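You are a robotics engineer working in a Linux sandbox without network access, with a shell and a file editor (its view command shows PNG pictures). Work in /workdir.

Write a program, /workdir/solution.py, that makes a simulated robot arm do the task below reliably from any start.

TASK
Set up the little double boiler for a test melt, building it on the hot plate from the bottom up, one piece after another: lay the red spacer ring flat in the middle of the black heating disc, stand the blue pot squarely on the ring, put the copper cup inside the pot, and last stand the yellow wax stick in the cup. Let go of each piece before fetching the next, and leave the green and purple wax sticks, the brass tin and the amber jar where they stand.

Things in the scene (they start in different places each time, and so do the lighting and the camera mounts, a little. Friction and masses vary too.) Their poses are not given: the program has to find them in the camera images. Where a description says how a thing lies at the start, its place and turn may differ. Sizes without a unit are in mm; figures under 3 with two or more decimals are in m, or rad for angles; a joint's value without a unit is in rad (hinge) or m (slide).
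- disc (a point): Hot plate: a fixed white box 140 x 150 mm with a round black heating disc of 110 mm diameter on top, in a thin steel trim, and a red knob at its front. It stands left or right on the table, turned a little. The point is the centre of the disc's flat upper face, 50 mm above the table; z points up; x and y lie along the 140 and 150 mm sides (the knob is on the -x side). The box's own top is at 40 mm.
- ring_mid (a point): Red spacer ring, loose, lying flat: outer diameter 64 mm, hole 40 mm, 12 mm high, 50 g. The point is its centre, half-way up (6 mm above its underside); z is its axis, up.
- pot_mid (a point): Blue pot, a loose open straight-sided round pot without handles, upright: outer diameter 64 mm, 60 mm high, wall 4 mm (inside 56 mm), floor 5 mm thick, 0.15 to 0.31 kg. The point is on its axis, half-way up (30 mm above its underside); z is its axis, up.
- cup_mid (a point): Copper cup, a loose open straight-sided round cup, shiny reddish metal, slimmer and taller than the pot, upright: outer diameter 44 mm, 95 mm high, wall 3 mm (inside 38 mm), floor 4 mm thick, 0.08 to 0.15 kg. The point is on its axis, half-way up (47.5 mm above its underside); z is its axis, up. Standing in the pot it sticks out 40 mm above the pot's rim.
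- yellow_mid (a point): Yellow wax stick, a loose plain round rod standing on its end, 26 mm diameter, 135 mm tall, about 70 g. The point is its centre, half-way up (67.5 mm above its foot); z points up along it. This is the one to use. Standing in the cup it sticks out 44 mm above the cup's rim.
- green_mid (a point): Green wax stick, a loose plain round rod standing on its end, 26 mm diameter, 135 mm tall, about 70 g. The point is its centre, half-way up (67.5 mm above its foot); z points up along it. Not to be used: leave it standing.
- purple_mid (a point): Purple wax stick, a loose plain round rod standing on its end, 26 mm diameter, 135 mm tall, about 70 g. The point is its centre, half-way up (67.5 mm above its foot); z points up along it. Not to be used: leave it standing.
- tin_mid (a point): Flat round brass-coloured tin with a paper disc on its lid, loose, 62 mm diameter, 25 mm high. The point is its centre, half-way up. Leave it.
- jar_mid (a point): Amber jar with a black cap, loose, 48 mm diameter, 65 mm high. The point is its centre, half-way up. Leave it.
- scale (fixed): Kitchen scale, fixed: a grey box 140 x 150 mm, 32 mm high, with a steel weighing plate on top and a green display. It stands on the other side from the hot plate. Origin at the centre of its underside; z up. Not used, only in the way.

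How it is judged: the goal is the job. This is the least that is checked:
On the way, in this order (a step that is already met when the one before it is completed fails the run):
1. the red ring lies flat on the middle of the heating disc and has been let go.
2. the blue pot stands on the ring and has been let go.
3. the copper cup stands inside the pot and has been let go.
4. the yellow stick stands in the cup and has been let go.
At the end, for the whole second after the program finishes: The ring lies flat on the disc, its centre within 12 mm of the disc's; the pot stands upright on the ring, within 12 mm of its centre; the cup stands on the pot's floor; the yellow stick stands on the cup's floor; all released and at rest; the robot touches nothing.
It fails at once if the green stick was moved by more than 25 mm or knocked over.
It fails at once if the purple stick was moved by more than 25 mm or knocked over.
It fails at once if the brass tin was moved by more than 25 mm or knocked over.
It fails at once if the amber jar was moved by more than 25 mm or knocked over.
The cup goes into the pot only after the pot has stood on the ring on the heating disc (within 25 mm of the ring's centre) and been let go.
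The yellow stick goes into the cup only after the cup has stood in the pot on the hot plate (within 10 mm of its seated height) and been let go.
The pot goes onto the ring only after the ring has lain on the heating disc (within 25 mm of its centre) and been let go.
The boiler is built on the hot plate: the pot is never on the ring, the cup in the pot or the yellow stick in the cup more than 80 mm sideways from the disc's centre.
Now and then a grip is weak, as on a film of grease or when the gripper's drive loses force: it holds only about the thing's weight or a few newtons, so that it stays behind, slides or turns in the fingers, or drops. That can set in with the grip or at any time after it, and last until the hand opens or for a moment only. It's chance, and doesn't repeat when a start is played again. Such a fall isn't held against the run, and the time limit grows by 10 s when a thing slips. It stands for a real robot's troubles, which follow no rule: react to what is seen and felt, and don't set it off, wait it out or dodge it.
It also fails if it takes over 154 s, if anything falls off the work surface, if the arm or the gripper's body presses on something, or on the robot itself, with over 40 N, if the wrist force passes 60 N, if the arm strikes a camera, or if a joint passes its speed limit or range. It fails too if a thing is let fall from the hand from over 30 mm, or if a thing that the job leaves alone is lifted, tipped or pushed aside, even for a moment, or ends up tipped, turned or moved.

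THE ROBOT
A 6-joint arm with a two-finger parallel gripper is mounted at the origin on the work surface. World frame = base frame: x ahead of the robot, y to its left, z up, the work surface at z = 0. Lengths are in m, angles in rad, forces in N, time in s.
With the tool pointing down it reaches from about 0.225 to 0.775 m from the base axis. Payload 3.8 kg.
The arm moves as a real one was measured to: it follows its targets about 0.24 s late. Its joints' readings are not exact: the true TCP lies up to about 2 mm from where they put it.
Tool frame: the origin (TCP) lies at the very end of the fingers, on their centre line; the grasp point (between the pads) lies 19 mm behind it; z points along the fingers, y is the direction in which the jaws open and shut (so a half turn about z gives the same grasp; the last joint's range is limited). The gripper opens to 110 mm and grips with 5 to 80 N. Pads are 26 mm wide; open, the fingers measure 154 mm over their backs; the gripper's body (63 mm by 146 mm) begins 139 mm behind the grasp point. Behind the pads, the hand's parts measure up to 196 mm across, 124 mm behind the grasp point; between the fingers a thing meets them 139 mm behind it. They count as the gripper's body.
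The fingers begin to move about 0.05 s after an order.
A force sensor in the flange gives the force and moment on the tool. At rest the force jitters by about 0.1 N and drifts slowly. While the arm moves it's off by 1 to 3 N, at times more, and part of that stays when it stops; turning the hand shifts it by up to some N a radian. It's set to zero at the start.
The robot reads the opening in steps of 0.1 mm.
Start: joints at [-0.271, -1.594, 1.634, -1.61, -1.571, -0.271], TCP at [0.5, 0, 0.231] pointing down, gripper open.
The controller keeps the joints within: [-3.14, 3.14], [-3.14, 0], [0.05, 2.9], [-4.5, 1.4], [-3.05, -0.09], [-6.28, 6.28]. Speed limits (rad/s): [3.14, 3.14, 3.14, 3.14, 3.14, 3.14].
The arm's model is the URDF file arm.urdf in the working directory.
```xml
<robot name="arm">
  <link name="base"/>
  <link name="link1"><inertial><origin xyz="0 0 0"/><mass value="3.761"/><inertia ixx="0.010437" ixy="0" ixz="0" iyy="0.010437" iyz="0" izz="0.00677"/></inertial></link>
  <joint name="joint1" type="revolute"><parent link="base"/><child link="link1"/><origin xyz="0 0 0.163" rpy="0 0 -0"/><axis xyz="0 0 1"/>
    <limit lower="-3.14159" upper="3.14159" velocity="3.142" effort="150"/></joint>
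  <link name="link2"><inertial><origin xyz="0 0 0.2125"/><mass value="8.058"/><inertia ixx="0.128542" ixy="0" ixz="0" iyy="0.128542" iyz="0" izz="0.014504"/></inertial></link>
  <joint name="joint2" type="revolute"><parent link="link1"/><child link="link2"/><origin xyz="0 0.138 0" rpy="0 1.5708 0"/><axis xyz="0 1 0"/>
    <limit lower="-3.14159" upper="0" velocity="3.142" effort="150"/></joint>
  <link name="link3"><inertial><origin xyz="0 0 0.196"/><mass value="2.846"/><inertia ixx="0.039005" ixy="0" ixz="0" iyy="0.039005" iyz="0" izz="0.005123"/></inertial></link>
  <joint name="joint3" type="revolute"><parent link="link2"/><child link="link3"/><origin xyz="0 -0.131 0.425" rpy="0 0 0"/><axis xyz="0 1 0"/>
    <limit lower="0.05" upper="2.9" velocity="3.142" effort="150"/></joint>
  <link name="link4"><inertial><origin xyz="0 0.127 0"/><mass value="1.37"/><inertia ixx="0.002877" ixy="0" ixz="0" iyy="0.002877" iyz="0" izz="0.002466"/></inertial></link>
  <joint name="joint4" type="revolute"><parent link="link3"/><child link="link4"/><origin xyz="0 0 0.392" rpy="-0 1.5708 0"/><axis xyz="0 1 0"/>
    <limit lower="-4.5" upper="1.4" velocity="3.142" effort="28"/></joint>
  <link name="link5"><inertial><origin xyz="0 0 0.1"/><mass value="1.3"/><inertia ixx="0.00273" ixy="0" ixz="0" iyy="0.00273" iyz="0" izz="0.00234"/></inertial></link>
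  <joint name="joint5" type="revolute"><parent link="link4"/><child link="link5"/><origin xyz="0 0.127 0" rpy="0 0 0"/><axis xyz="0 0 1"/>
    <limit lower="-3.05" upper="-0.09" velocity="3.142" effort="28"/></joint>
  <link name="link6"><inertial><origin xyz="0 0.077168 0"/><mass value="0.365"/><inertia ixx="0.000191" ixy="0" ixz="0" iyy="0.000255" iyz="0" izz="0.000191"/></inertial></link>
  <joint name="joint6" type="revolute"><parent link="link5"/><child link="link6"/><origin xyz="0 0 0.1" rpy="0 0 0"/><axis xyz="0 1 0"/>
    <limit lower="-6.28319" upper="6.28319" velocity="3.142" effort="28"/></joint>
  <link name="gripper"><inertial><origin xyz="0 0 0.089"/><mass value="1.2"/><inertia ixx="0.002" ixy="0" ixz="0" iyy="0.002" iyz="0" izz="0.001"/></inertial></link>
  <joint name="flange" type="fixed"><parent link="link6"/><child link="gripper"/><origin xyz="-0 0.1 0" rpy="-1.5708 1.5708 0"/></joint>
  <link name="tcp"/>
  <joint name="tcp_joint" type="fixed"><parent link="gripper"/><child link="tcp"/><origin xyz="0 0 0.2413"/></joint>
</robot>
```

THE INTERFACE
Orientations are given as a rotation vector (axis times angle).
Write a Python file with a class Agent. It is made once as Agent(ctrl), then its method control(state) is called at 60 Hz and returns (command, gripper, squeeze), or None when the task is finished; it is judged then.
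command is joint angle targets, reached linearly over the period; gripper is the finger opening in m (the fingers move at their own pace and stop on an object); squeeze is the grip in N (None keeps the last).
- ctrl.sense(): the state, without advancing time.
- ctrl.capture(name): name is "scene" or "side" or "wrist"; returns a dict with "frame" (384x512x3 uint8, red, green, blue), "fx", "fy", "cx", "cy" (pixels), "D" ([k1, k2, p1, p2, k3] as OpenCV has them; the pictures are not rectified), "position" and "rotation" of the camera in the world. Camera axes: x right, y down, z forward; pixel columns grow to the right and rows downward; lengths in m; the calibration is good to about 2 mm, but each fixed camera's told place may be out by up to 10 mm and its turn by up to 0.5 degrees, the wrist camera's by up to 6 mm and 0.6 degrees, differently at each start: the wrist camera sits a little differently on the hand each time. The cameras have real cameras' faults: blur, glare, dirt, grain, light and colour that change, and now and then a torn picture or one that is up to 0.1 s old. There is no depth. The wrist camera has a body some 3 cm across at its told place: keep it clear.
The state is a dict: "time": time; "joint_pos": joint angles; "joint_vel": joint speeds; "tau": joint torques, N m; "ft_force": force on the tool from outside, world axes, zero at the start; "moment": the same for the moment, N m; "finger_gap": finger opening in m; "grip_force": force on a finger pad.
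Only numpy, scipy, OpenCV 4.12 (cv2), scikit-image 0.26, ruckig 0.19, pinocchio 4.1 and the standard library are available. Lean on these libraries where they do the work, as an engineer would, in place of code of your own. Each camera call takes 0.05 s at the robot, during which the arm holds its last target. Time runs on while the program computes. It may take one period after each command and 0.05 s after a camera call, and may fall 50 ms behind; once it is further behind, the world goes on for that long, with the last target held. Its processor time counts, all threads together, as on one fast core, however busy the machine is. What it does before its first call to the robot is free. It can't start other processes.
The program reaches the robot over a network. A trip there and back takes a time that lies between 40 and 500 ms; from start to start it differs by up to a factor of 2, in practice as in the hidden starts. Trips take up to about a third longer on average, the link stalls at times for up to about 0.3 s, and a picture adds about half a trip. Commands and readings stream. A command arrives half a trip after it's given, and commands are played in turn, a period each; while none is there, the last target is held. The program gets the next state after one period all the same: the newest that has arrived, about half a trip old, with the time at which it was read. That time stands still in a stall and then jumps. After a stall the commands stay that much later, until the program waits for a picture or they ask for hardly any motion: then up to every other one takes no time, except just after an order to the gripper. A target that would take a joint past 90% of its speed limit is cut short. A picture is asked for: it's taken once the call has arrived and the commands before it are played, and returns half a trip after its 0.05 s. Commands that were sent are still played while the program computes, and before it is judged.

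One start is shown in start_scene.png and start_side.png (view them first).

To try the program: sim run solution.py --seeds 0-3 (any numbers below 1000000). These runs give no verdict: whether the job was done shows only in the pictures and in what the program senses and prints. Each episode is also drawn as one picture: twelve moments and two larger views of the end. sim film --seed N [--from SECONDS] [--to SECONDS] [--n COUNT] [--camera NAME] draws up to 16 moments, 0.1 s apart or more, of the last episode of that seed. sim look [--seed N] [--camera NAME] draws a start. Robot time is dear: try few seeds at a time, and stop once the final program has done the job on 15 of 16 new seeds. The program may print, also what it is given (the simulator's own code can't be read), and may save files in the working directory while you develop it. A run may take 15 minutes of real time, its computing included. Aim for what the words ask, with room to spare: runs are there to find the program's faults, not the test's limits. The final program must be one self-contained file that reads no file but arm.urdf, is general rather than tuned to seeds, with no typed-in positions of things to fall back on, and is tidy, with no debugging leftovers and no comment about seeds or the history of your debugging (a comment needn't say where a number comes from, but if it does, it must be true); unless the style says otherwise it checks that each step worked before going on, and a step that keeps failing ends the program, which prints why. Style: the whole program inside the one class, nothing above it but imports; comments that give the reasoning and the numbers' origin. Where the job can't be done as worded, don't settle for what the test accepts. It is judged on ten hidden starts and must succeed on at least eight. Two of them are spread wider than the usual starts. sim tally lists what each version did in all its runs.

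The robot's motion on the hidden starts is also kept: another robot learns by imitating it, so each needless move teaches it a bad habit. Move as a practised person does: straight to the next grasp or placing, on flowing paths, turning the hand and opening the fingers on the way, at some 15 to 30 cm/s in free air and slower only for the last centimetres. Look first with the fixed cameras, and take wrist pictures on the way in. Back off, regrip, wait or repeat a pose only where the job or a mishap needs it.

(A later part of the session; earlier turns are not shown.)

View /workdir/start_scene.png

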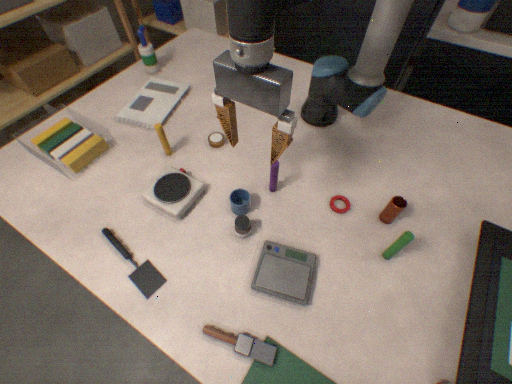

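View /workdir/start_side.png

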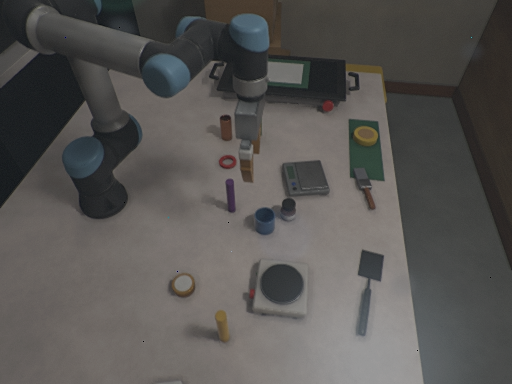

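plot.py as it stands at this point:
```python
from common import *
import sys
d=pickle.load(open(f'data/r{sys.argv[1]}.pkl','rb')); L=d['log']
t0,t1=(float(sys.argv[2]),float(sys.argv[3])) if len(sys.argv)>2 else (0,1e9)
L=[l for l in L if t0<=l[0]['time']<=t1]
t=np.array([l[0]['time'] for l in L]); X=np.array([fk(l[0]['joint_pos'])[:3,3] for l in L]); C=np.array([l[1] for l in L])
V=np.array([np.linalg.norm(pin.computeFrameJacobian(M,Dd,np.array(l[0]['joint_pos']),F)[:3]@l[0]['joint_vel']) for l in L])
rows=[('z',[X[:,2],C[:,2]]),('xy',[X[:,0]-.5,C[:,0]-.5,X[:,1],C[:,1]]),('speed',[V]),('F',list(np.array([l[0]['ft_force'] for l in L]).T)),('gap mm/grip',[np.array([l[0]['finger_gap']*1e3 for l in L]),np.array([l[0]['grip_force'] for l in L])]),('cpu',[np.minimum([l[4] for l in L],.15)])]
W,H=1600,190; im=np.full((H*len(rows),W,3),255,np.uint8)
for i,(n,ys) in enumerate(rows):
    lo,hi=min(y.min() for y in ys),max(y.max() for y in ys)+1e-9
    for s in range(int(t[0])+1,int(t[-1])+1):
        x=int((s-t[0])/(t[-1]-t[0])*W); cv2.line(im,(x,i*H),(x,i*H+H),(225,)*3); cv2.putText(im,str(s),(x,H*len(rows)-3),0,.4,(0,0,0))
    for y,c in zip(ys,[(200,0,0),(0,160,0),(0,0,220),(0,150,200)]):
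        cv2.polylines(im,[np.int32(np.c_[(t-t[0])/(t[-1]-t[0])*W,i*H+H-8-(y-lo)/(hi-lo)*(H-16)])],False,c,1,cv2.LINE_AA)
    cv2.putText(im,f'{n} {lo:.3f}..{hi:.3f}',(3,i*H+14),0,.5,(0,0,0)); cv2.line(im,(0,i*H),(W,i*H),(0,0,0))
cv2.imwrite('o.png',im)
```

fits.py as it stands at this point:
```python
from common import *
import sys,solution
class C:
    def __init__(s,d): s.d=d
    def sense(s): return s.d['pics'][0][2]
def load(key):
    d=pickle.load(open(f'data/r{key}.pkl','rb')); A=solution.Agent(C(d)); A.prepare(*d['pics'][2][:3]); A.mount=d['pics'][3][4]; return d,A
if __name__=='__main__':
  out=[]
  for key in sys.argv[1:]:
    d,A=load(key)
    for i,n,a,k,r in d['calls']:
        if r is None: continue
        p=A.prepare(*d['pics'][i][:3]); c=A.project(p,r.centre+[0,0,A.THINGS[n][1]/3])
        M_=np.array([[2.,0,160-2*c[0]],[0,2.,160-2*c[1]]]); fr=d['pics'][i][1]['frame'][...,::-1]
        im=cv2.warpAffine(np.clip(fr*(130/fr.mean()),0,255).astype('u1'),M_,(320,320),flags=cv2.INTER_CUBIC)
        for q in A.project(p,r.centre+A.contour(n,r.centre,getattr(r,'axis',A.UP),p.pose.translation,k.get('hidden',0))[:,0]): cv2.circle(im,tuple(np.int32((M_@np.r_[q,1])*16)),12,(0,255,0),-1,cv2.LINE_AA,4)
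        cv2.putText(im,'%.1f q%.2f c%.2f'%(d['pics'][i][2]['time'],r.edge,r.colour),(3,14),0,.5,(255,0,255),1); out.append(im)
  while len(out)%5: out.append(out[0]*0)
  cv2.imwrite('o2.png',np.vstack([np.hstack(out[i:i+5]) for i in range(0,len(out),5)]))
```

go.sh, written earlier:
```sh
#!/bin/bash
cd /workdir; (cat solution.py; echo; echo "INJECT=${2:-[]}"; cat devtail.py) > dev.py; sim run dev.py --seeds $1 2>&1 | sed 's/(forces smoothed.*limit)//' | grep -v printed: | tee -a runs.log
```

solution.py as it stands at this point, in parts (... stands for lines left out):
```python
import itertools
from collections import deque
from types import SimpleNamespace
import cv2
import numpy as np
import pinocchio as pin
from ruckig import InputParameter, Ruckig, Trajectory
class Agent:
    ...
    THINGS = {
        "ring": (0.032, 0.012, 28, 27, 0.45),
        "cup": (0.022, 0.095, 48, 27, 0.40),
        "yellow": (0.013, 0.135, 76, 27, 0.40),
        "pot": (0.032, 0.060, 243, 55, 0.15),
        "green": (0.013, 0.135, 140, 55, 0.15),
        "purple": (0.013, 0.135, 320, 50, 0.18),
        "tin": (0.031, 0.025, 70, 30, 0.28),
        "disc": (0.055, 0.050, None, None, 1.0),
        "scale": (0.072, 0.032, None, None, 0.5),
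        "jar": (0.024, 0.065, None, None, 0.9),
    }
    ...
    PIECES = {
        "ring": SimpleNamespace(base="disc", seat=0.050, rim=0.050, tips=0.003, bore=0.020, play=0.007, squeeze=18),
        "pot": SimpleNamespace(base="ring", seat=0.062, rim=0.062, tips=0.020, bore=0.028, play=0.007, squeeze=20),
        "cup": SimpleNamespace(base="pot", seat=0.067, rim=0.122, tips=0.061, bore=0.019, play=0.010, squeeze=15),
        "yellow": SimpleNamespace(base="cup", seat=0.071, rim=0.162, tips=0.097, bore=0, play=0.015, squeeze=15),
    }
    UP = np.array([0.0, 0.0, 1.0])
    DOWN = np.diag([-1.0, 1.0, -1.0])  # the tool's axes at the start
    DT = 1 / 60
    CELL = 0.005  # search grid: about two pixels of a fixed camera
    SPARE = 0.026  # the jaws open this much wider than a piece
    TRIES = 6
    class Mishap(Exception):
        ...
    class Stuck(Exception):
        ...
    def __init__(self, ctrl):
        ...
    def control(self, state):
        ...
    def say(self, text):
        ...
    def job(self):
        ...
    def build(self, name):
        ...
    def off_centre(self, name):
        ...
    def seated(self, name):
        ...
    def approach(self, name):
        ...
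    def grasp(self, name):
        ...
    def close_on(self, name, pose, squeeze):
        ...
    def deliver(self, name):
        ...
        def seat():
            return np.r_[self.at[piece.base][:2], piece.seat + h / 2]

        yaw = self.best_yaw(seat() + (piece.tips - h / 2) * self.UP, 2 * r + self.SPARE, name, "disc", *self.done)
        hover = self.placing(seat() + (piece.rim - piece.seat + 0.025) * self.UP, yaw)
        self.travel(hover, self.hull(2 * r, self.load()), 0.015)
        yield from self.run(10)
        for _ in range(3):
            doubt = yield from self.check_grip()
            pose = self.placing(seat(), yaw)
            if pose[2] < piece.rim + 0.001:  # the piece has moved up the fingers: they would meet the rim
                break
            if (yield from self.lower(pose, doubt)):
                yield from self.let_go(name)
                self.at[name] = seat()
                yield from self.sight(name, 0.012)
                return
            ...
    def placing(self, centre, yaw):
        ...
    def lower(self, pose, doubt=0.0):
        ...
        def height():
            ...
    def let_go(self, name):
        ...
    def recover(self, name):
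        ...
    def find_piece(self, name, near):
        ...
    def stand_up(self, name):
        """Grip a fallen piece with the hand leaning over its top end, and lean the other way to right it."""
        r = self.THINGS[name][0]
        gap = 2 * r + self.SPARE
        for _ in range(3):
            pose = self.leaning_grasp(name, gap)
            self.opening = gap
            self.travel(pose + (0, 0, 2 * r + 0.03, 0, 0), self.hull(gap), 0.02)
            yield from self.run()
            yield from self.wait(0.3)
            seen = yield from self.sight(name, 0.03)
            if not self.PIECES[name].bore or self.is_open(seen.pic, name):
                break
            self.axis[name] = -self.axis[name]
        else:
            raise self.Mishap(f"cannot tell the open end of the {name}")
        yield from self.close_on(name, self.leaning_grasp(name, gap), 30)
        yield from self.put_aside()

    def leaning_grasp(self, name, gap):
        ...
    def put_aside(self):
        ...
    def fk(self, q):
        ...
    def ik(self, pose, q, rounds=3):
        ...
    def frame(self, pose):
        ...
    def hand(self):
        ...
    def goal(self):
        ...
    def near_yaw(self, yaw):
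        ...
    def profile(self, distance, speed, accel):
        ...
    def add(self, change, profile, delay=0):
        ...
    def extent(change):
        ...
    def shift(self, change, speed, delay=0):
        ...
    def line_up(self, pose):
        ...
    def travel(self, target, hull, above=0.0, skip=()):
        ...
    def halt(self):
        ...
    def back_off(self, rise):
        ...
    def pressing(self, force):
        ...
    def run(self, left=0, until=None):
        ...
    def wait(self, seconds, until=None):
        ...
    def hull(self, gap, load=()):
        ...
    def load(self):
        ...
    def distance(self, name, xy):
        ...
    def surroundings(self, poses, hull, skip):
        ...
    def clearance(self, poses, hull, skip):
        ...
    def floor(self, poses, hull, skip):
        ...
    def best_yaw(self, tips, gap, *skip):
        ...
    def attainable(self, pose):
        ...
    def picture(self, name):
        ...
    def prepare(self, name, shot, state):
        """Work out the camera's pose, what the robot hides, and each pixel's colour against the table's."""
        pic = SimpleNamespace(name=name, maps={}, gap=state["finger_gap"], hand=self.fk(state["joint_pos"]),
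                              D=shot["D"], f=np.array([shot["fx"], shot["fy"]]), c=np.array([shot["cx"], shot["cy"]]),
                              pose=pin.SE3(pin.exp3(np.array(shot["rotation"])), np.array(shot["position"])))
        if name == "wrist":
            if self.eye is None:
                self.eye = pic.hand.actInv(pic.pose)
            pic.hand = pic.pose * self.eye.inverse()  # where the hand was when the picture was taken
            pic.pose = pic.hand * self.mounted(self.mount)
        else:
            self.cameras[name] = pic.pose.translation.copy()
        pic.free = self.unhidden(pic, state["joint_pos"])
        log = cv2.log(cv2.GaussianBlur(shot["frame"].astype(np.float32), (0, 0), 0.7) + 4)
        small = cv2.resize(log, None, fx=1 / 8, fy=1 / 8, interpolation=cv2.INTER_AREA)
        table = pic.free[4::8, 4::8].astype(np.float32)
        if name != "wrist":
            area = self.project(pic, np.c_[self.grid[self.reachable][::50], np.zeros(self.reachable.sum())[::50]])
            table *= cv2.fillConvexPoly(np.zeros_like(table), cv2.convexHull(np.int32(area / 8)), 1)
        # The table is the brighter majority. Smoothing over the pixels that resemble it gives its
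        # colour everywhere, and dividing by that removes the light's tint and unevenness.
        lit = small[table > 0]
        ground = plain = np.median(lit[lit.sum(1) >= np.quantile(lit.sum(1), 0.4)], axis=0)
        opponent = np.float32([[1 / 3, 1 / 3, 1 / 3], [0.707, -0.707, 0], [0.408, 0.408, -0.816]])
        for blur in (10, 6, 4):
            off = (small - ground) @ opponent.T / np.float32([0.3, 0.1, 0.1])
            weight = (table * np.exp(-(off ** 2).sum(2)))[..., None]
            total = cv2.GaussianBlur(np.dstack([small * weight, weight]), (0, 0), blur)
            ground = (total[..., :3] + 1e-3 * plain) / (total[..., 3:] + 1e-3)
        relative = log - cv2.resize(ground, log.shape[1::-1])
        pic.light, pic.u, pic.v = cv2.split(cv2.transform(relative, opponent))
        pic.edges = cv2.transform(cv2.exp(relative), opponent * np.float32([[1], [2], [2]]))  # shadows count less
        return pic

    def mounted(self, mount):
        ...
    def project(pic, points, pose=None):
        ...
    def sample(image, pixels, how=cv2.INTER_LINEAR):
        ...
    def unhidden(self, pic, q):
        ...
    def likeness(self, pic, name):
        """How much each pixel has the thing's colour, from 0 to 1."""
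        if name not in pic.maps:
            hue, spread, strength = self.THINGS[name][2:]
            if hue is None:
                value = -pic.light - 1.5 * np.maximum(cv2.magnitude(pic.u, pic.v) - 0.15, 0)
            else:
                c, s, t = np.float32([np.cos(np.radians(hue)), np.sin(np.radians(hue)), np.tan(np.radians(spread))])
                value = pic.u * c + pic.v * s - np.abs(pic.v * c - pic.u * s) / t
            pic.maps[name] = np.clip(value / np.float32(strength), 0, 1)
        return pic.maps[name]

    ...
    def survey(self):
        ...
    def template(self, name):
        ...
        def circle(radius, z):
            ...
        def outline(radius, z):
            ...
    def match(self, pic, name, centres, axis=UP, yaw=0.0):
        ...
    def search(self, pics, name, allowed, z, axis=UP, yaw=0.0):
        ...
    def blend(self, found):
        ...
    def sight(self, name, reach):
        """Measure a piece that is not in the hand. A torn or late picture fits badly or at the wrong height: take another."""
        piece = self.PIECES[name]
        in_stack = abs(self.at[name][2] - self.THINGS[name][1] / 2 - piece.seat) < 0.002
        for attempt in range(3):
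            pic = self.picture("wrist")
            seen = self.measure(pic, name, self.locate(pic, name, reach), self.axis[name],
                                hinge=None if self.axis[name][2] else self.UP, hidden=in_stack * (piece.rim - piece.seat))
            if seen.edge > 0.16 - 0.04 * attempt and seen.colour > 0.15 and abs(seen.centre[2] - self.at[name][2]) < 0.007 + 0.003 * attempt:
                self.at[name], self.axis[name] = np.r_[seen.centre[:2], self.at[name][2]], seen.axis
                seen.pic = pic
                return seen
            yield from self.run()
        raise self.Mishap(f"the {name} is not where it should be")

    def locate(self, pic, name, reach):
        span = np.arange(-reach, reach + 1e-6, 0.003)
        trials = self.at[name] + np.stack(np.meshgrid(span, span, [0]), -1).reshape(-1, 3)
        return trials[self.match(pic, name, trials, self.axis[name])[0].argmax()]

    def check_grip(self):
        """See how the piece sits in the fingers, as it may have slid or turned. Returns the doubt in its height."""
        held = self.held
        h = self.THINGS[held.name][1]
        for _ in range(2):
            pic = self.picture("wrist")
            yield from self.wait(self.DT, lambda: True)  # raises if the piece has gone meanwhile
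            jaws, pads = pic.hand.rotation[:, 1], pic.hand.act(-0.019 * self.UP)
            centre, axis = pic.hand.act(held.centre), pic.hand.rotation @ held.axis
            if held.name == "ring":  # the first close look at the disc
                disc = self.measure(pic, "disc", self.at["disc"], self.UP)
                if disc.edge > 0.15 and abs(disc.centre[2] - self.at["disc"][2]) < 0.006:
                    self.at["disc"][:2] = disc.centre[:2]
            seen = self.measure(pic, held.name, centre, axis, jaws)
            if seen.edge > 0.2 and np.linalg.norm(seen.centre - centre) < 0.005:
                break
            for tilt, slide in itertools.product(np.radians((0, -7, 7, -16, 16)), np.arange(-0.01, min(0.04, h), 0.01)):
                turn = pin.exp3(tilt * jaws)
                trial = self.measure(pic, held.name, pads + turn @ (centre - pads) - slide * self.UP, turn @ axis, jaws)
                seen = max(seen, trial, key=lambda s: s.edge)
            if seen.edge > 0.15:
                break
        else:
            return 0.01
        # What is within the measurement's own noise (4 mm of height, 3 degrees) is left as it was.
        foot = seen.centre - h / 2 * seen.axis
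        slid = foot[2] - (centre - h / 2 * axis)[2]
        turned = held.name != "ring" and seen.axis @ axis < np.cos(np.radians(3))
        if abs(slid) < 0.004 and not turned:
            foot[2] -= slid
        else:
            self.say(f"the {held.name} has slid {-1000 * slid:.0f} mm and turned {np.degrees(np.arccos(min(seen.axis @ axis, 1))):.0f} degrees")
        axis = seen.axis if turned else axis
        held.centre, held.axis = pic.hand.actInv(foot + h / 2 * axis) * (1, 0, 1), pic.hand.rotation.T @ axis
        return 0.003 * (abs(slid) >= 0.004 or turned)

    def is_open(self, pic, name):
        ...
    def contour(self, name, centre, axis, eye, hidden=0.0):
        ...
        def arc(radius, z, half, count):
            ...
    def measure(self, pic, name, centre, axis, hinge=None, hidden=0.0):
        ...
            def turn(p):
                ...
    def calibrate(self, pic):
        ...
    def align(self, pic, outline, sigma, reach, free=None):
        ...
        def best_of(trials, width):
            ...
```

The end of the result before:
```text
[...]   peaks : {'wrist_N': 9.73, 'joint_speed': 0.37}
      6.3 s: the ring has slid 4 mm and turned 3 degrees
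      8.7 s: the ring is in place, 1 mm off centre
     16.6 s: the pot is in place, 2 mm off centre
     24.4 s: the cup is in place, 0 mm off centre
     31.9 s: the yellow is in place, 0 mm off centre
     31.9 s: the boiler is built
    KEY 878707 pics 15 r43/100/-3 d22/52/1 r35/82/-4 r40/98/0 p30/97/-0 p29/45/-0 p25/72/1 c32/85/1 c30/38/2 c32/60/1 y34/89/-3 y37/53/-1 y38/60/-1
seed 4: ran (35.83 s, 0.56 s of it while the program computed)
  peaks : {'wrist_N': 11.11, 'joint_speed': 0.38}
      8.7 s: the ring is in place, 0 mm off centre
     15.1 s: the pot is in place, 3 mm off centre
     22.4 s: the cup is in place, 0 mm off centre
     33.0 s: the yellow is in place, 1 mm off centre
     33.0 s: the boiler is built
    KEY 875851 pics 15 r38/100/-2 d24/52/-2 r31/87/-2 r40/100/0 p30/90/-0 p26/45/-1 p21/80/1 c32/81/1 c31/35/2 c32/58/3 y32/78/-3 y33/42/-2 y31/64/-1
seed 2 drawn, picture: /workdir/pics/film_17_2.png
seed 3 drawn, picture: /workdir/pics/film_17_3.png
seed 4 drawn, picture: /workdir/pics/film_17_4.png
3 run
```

```bash
cd /workdir; python plot.py 878182; python fits.py 878707
```

View /workdir/o.png

View /workdir/o2.png

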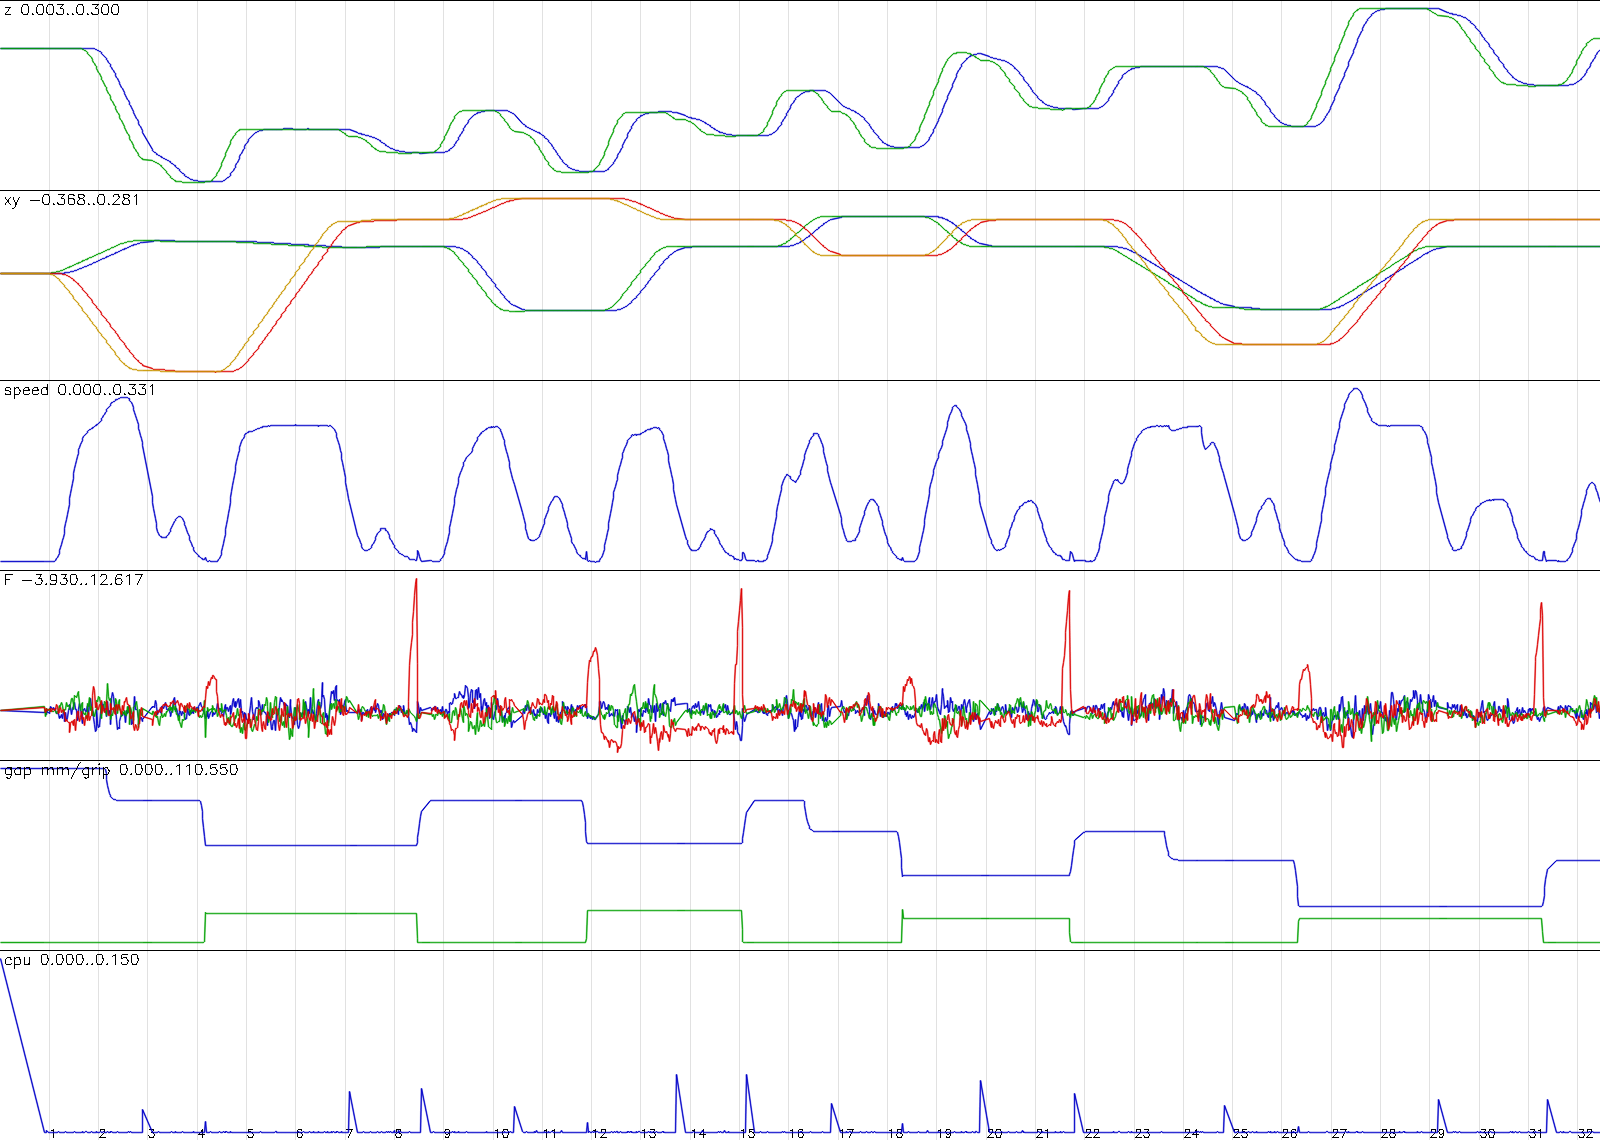

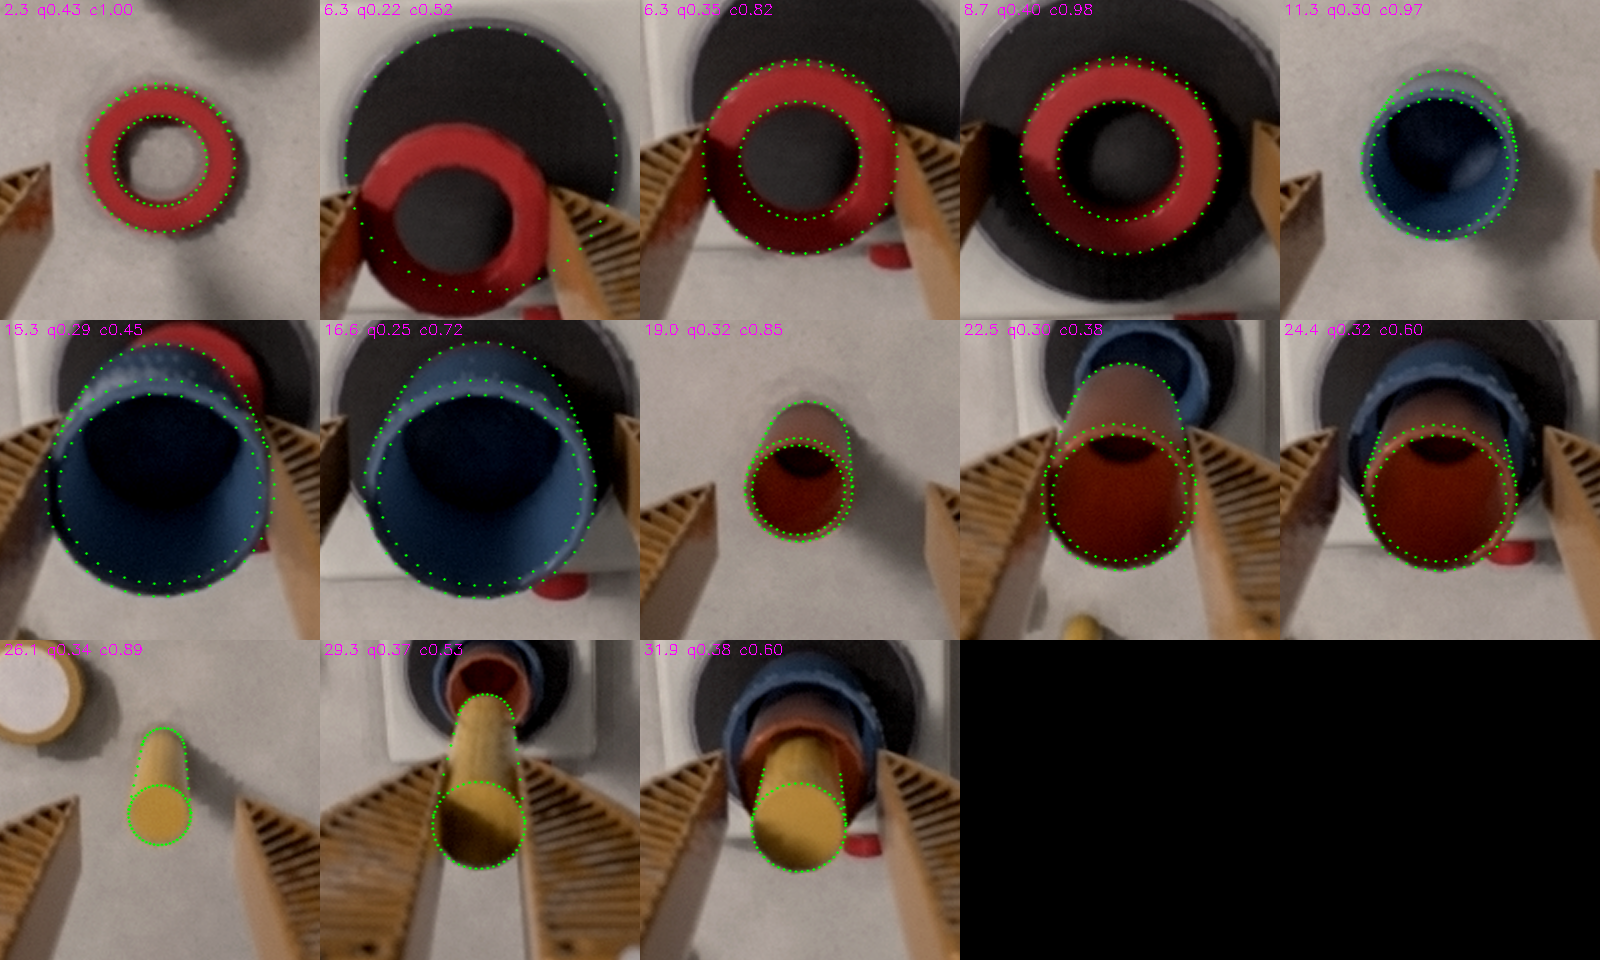

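```bash
cd /workdir; python - <<'E'
s=open('solution.py').read()
s=s.replace("""            if held.name == "ring":  # the first close look at the disc
                disc = self.measure(pic, "disc", self.at["disc"], self.UP)
                if disc.edge > 0.15 and abs(disc.centre[2] - self.at["disc"][2]) < 0.006:
                    self.at["disc"][:2] = disc.centre[:2]
""","""            if held.name == "ring":  # taken on the move, so perhaps late: trusted by half
                self.sight_disc(pic, 0.5)
""")
s=s.replace("""    def locate(self""","""    def sight_disc(self, pic, trust):
        seen = self.measure(pic, "disc", self.at["disc"], self.UP)
        if seen.edge > 0.15 and abs(seen.centre[2] - self.at["disc"][2]) < 0.007:
            self.at["disc"][:2] += trust * (seen.centre - self.at["disc"])[:2]

    def locate(self""")
s=s.replace("""                yield from self.sight(name, 0.012)
""","""                pic = yield from self.sight(name, 0.012)
                if name == "ring":
                    self.sight_disc(pic, 1)
""").replace("""                seen.pic = pic
                return seen
""","""                return pic
""").replace("seen = yield from self.sight(name, 0.03)","pic = yield from self.sight(name, 0.03)").replace("seen.pic","pic")
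s=s.replace("abs(slid) < 0.004","abs(slid) < 0.005").replace("abs(slid) >= 0.004","abs(slid) >= 0.005").replace("(4 mm of height","(5 mm of height")
open('solution.py','w').write(s)
E
./go.sh 5-6 "[('ring',1.0,20,.004),('pot',1.0,20,.004),('cup',0.9,20,.004),('yellow',0.9,20,.004)]"
```

```text
seed 5: ran (51.24 s, 3.14 s of it while the program computed)
  peaks : {'wrist_N': 7.78, 'joint_speed': 0.72}
       [dev] 4.31 grip force LOW 6.8 gap 60.8
       [dev] injected ring 4.53
      4.7 s: the ring slipped out of the fingers
       [dev] 4.71 grip force end 0.0 gap 51.0
      5.8 s: the ring stands at [0.521 0.127 0.006]
       [dev] 10.49 grip force LOW 6.5 gap 60.7
       [dev] 10.54 grip force end 21.3 gap 58.4
     11.3 s: the ring has slid 10 mm and turned 7 degrees
     13.8 s: the ring is in place, 1 mm off centre
       [dev] 18.32 grip force LOW 2.1 gap 64.2
       [dev] injected pot 18.52
     18.7 s: the pot slipped out of the fingers
       [dev] 18.71 grip force end 0.0 gap 51.0
     20.0 s: the pot lies at [0.455 0.19  0.032]
     28.8 s: the pot is stood down at [0.46 0.22 0.03]
     36.3 s: the pot is in place, 0 mm off centre
       [dev] 40.47 grip force LOW 7.4 gap 42.1
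       [dev] injected cup 40.68
     40.9 s: the cup slipped out of the fingers
       [dev] 40.87 grip force end 0.0 gap 31.0
     42.2 s: the cup lies at [ 0.448 -0.048  0.022]
     43.2 s: the pot is in place, 0 mm off centre
     46.7 s: giving up: there is no room to stand the cup down
    KEY 868396i pics 34 r42/100/-3 r43/100/-2 d33/45/9 r38/75/0 r42/82/-1 d33/72/1 p32/95/1 p29/100/-3 p41/54/0 p34/95/2 p29/50/-0 p30/80/1 c34/84/4 p34/96/2 c30/83/-2
seed 6: ran (38.63 s, 3.13 s of it while the program computed)
  peaks : {'wrist_N': 8.39, 'joint_speed': 0.4}
       [dev] 4.18 grip force LOW 8.5 gap 61.2
       [dev] injected ring 4.4
      4.7 s: the ring slipped out of the fingers
       [dev] 4.53 grip force end 0.0 gap 65.0
      5.8 s: the ring stands at [0.581 0.144 0.056]
     10.8 s: the ring is in place, 2 mm off centre
       [dev] 14.94 grip force LOW 9.3 gap 61.8
       [dev] injected pot 15.16
     15.3 s: the pot slipped out of the fingers
       [dev] 15.34 grip force end 0.0 gap 51.0
     16.7 s: the pot stands at [0.606 0.081 0.03 ]
     17.9 s: the ring is in place, 3 mm off centre
     23.4 s: the pot is in place, 2 mm off centre
       [dev] 28.83 grip force LOW 5.9 gap 42.9
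       [dev] injected cup 29.05
     29.2 s: the cup slipped out of the fingers
       [dev] 29.23 grip force end 0.0 gap 31.0
     30.6 s: the cup lies at [ 0.358 -0.218  0.022]
     34.2 s: giving up: there is no room to stand the cup down
    KEY 862759i pics 35 r33/90/-2 r30/92/-14 r28/92/-12 r28/93/-12 d35/39/1 r28/90/5 r35/98/-0 d31/62/1 p26/84/0 r38/95/-1 p28/84/0 p24/47/1 p21/69/2 c28/76/-1 c29/92/-3
seed 5 drawn, picture: /workdir/pics/film_19_5.png
seed 6 drawn, picture: /workdir/pics/film_19_6.png
2 run
```

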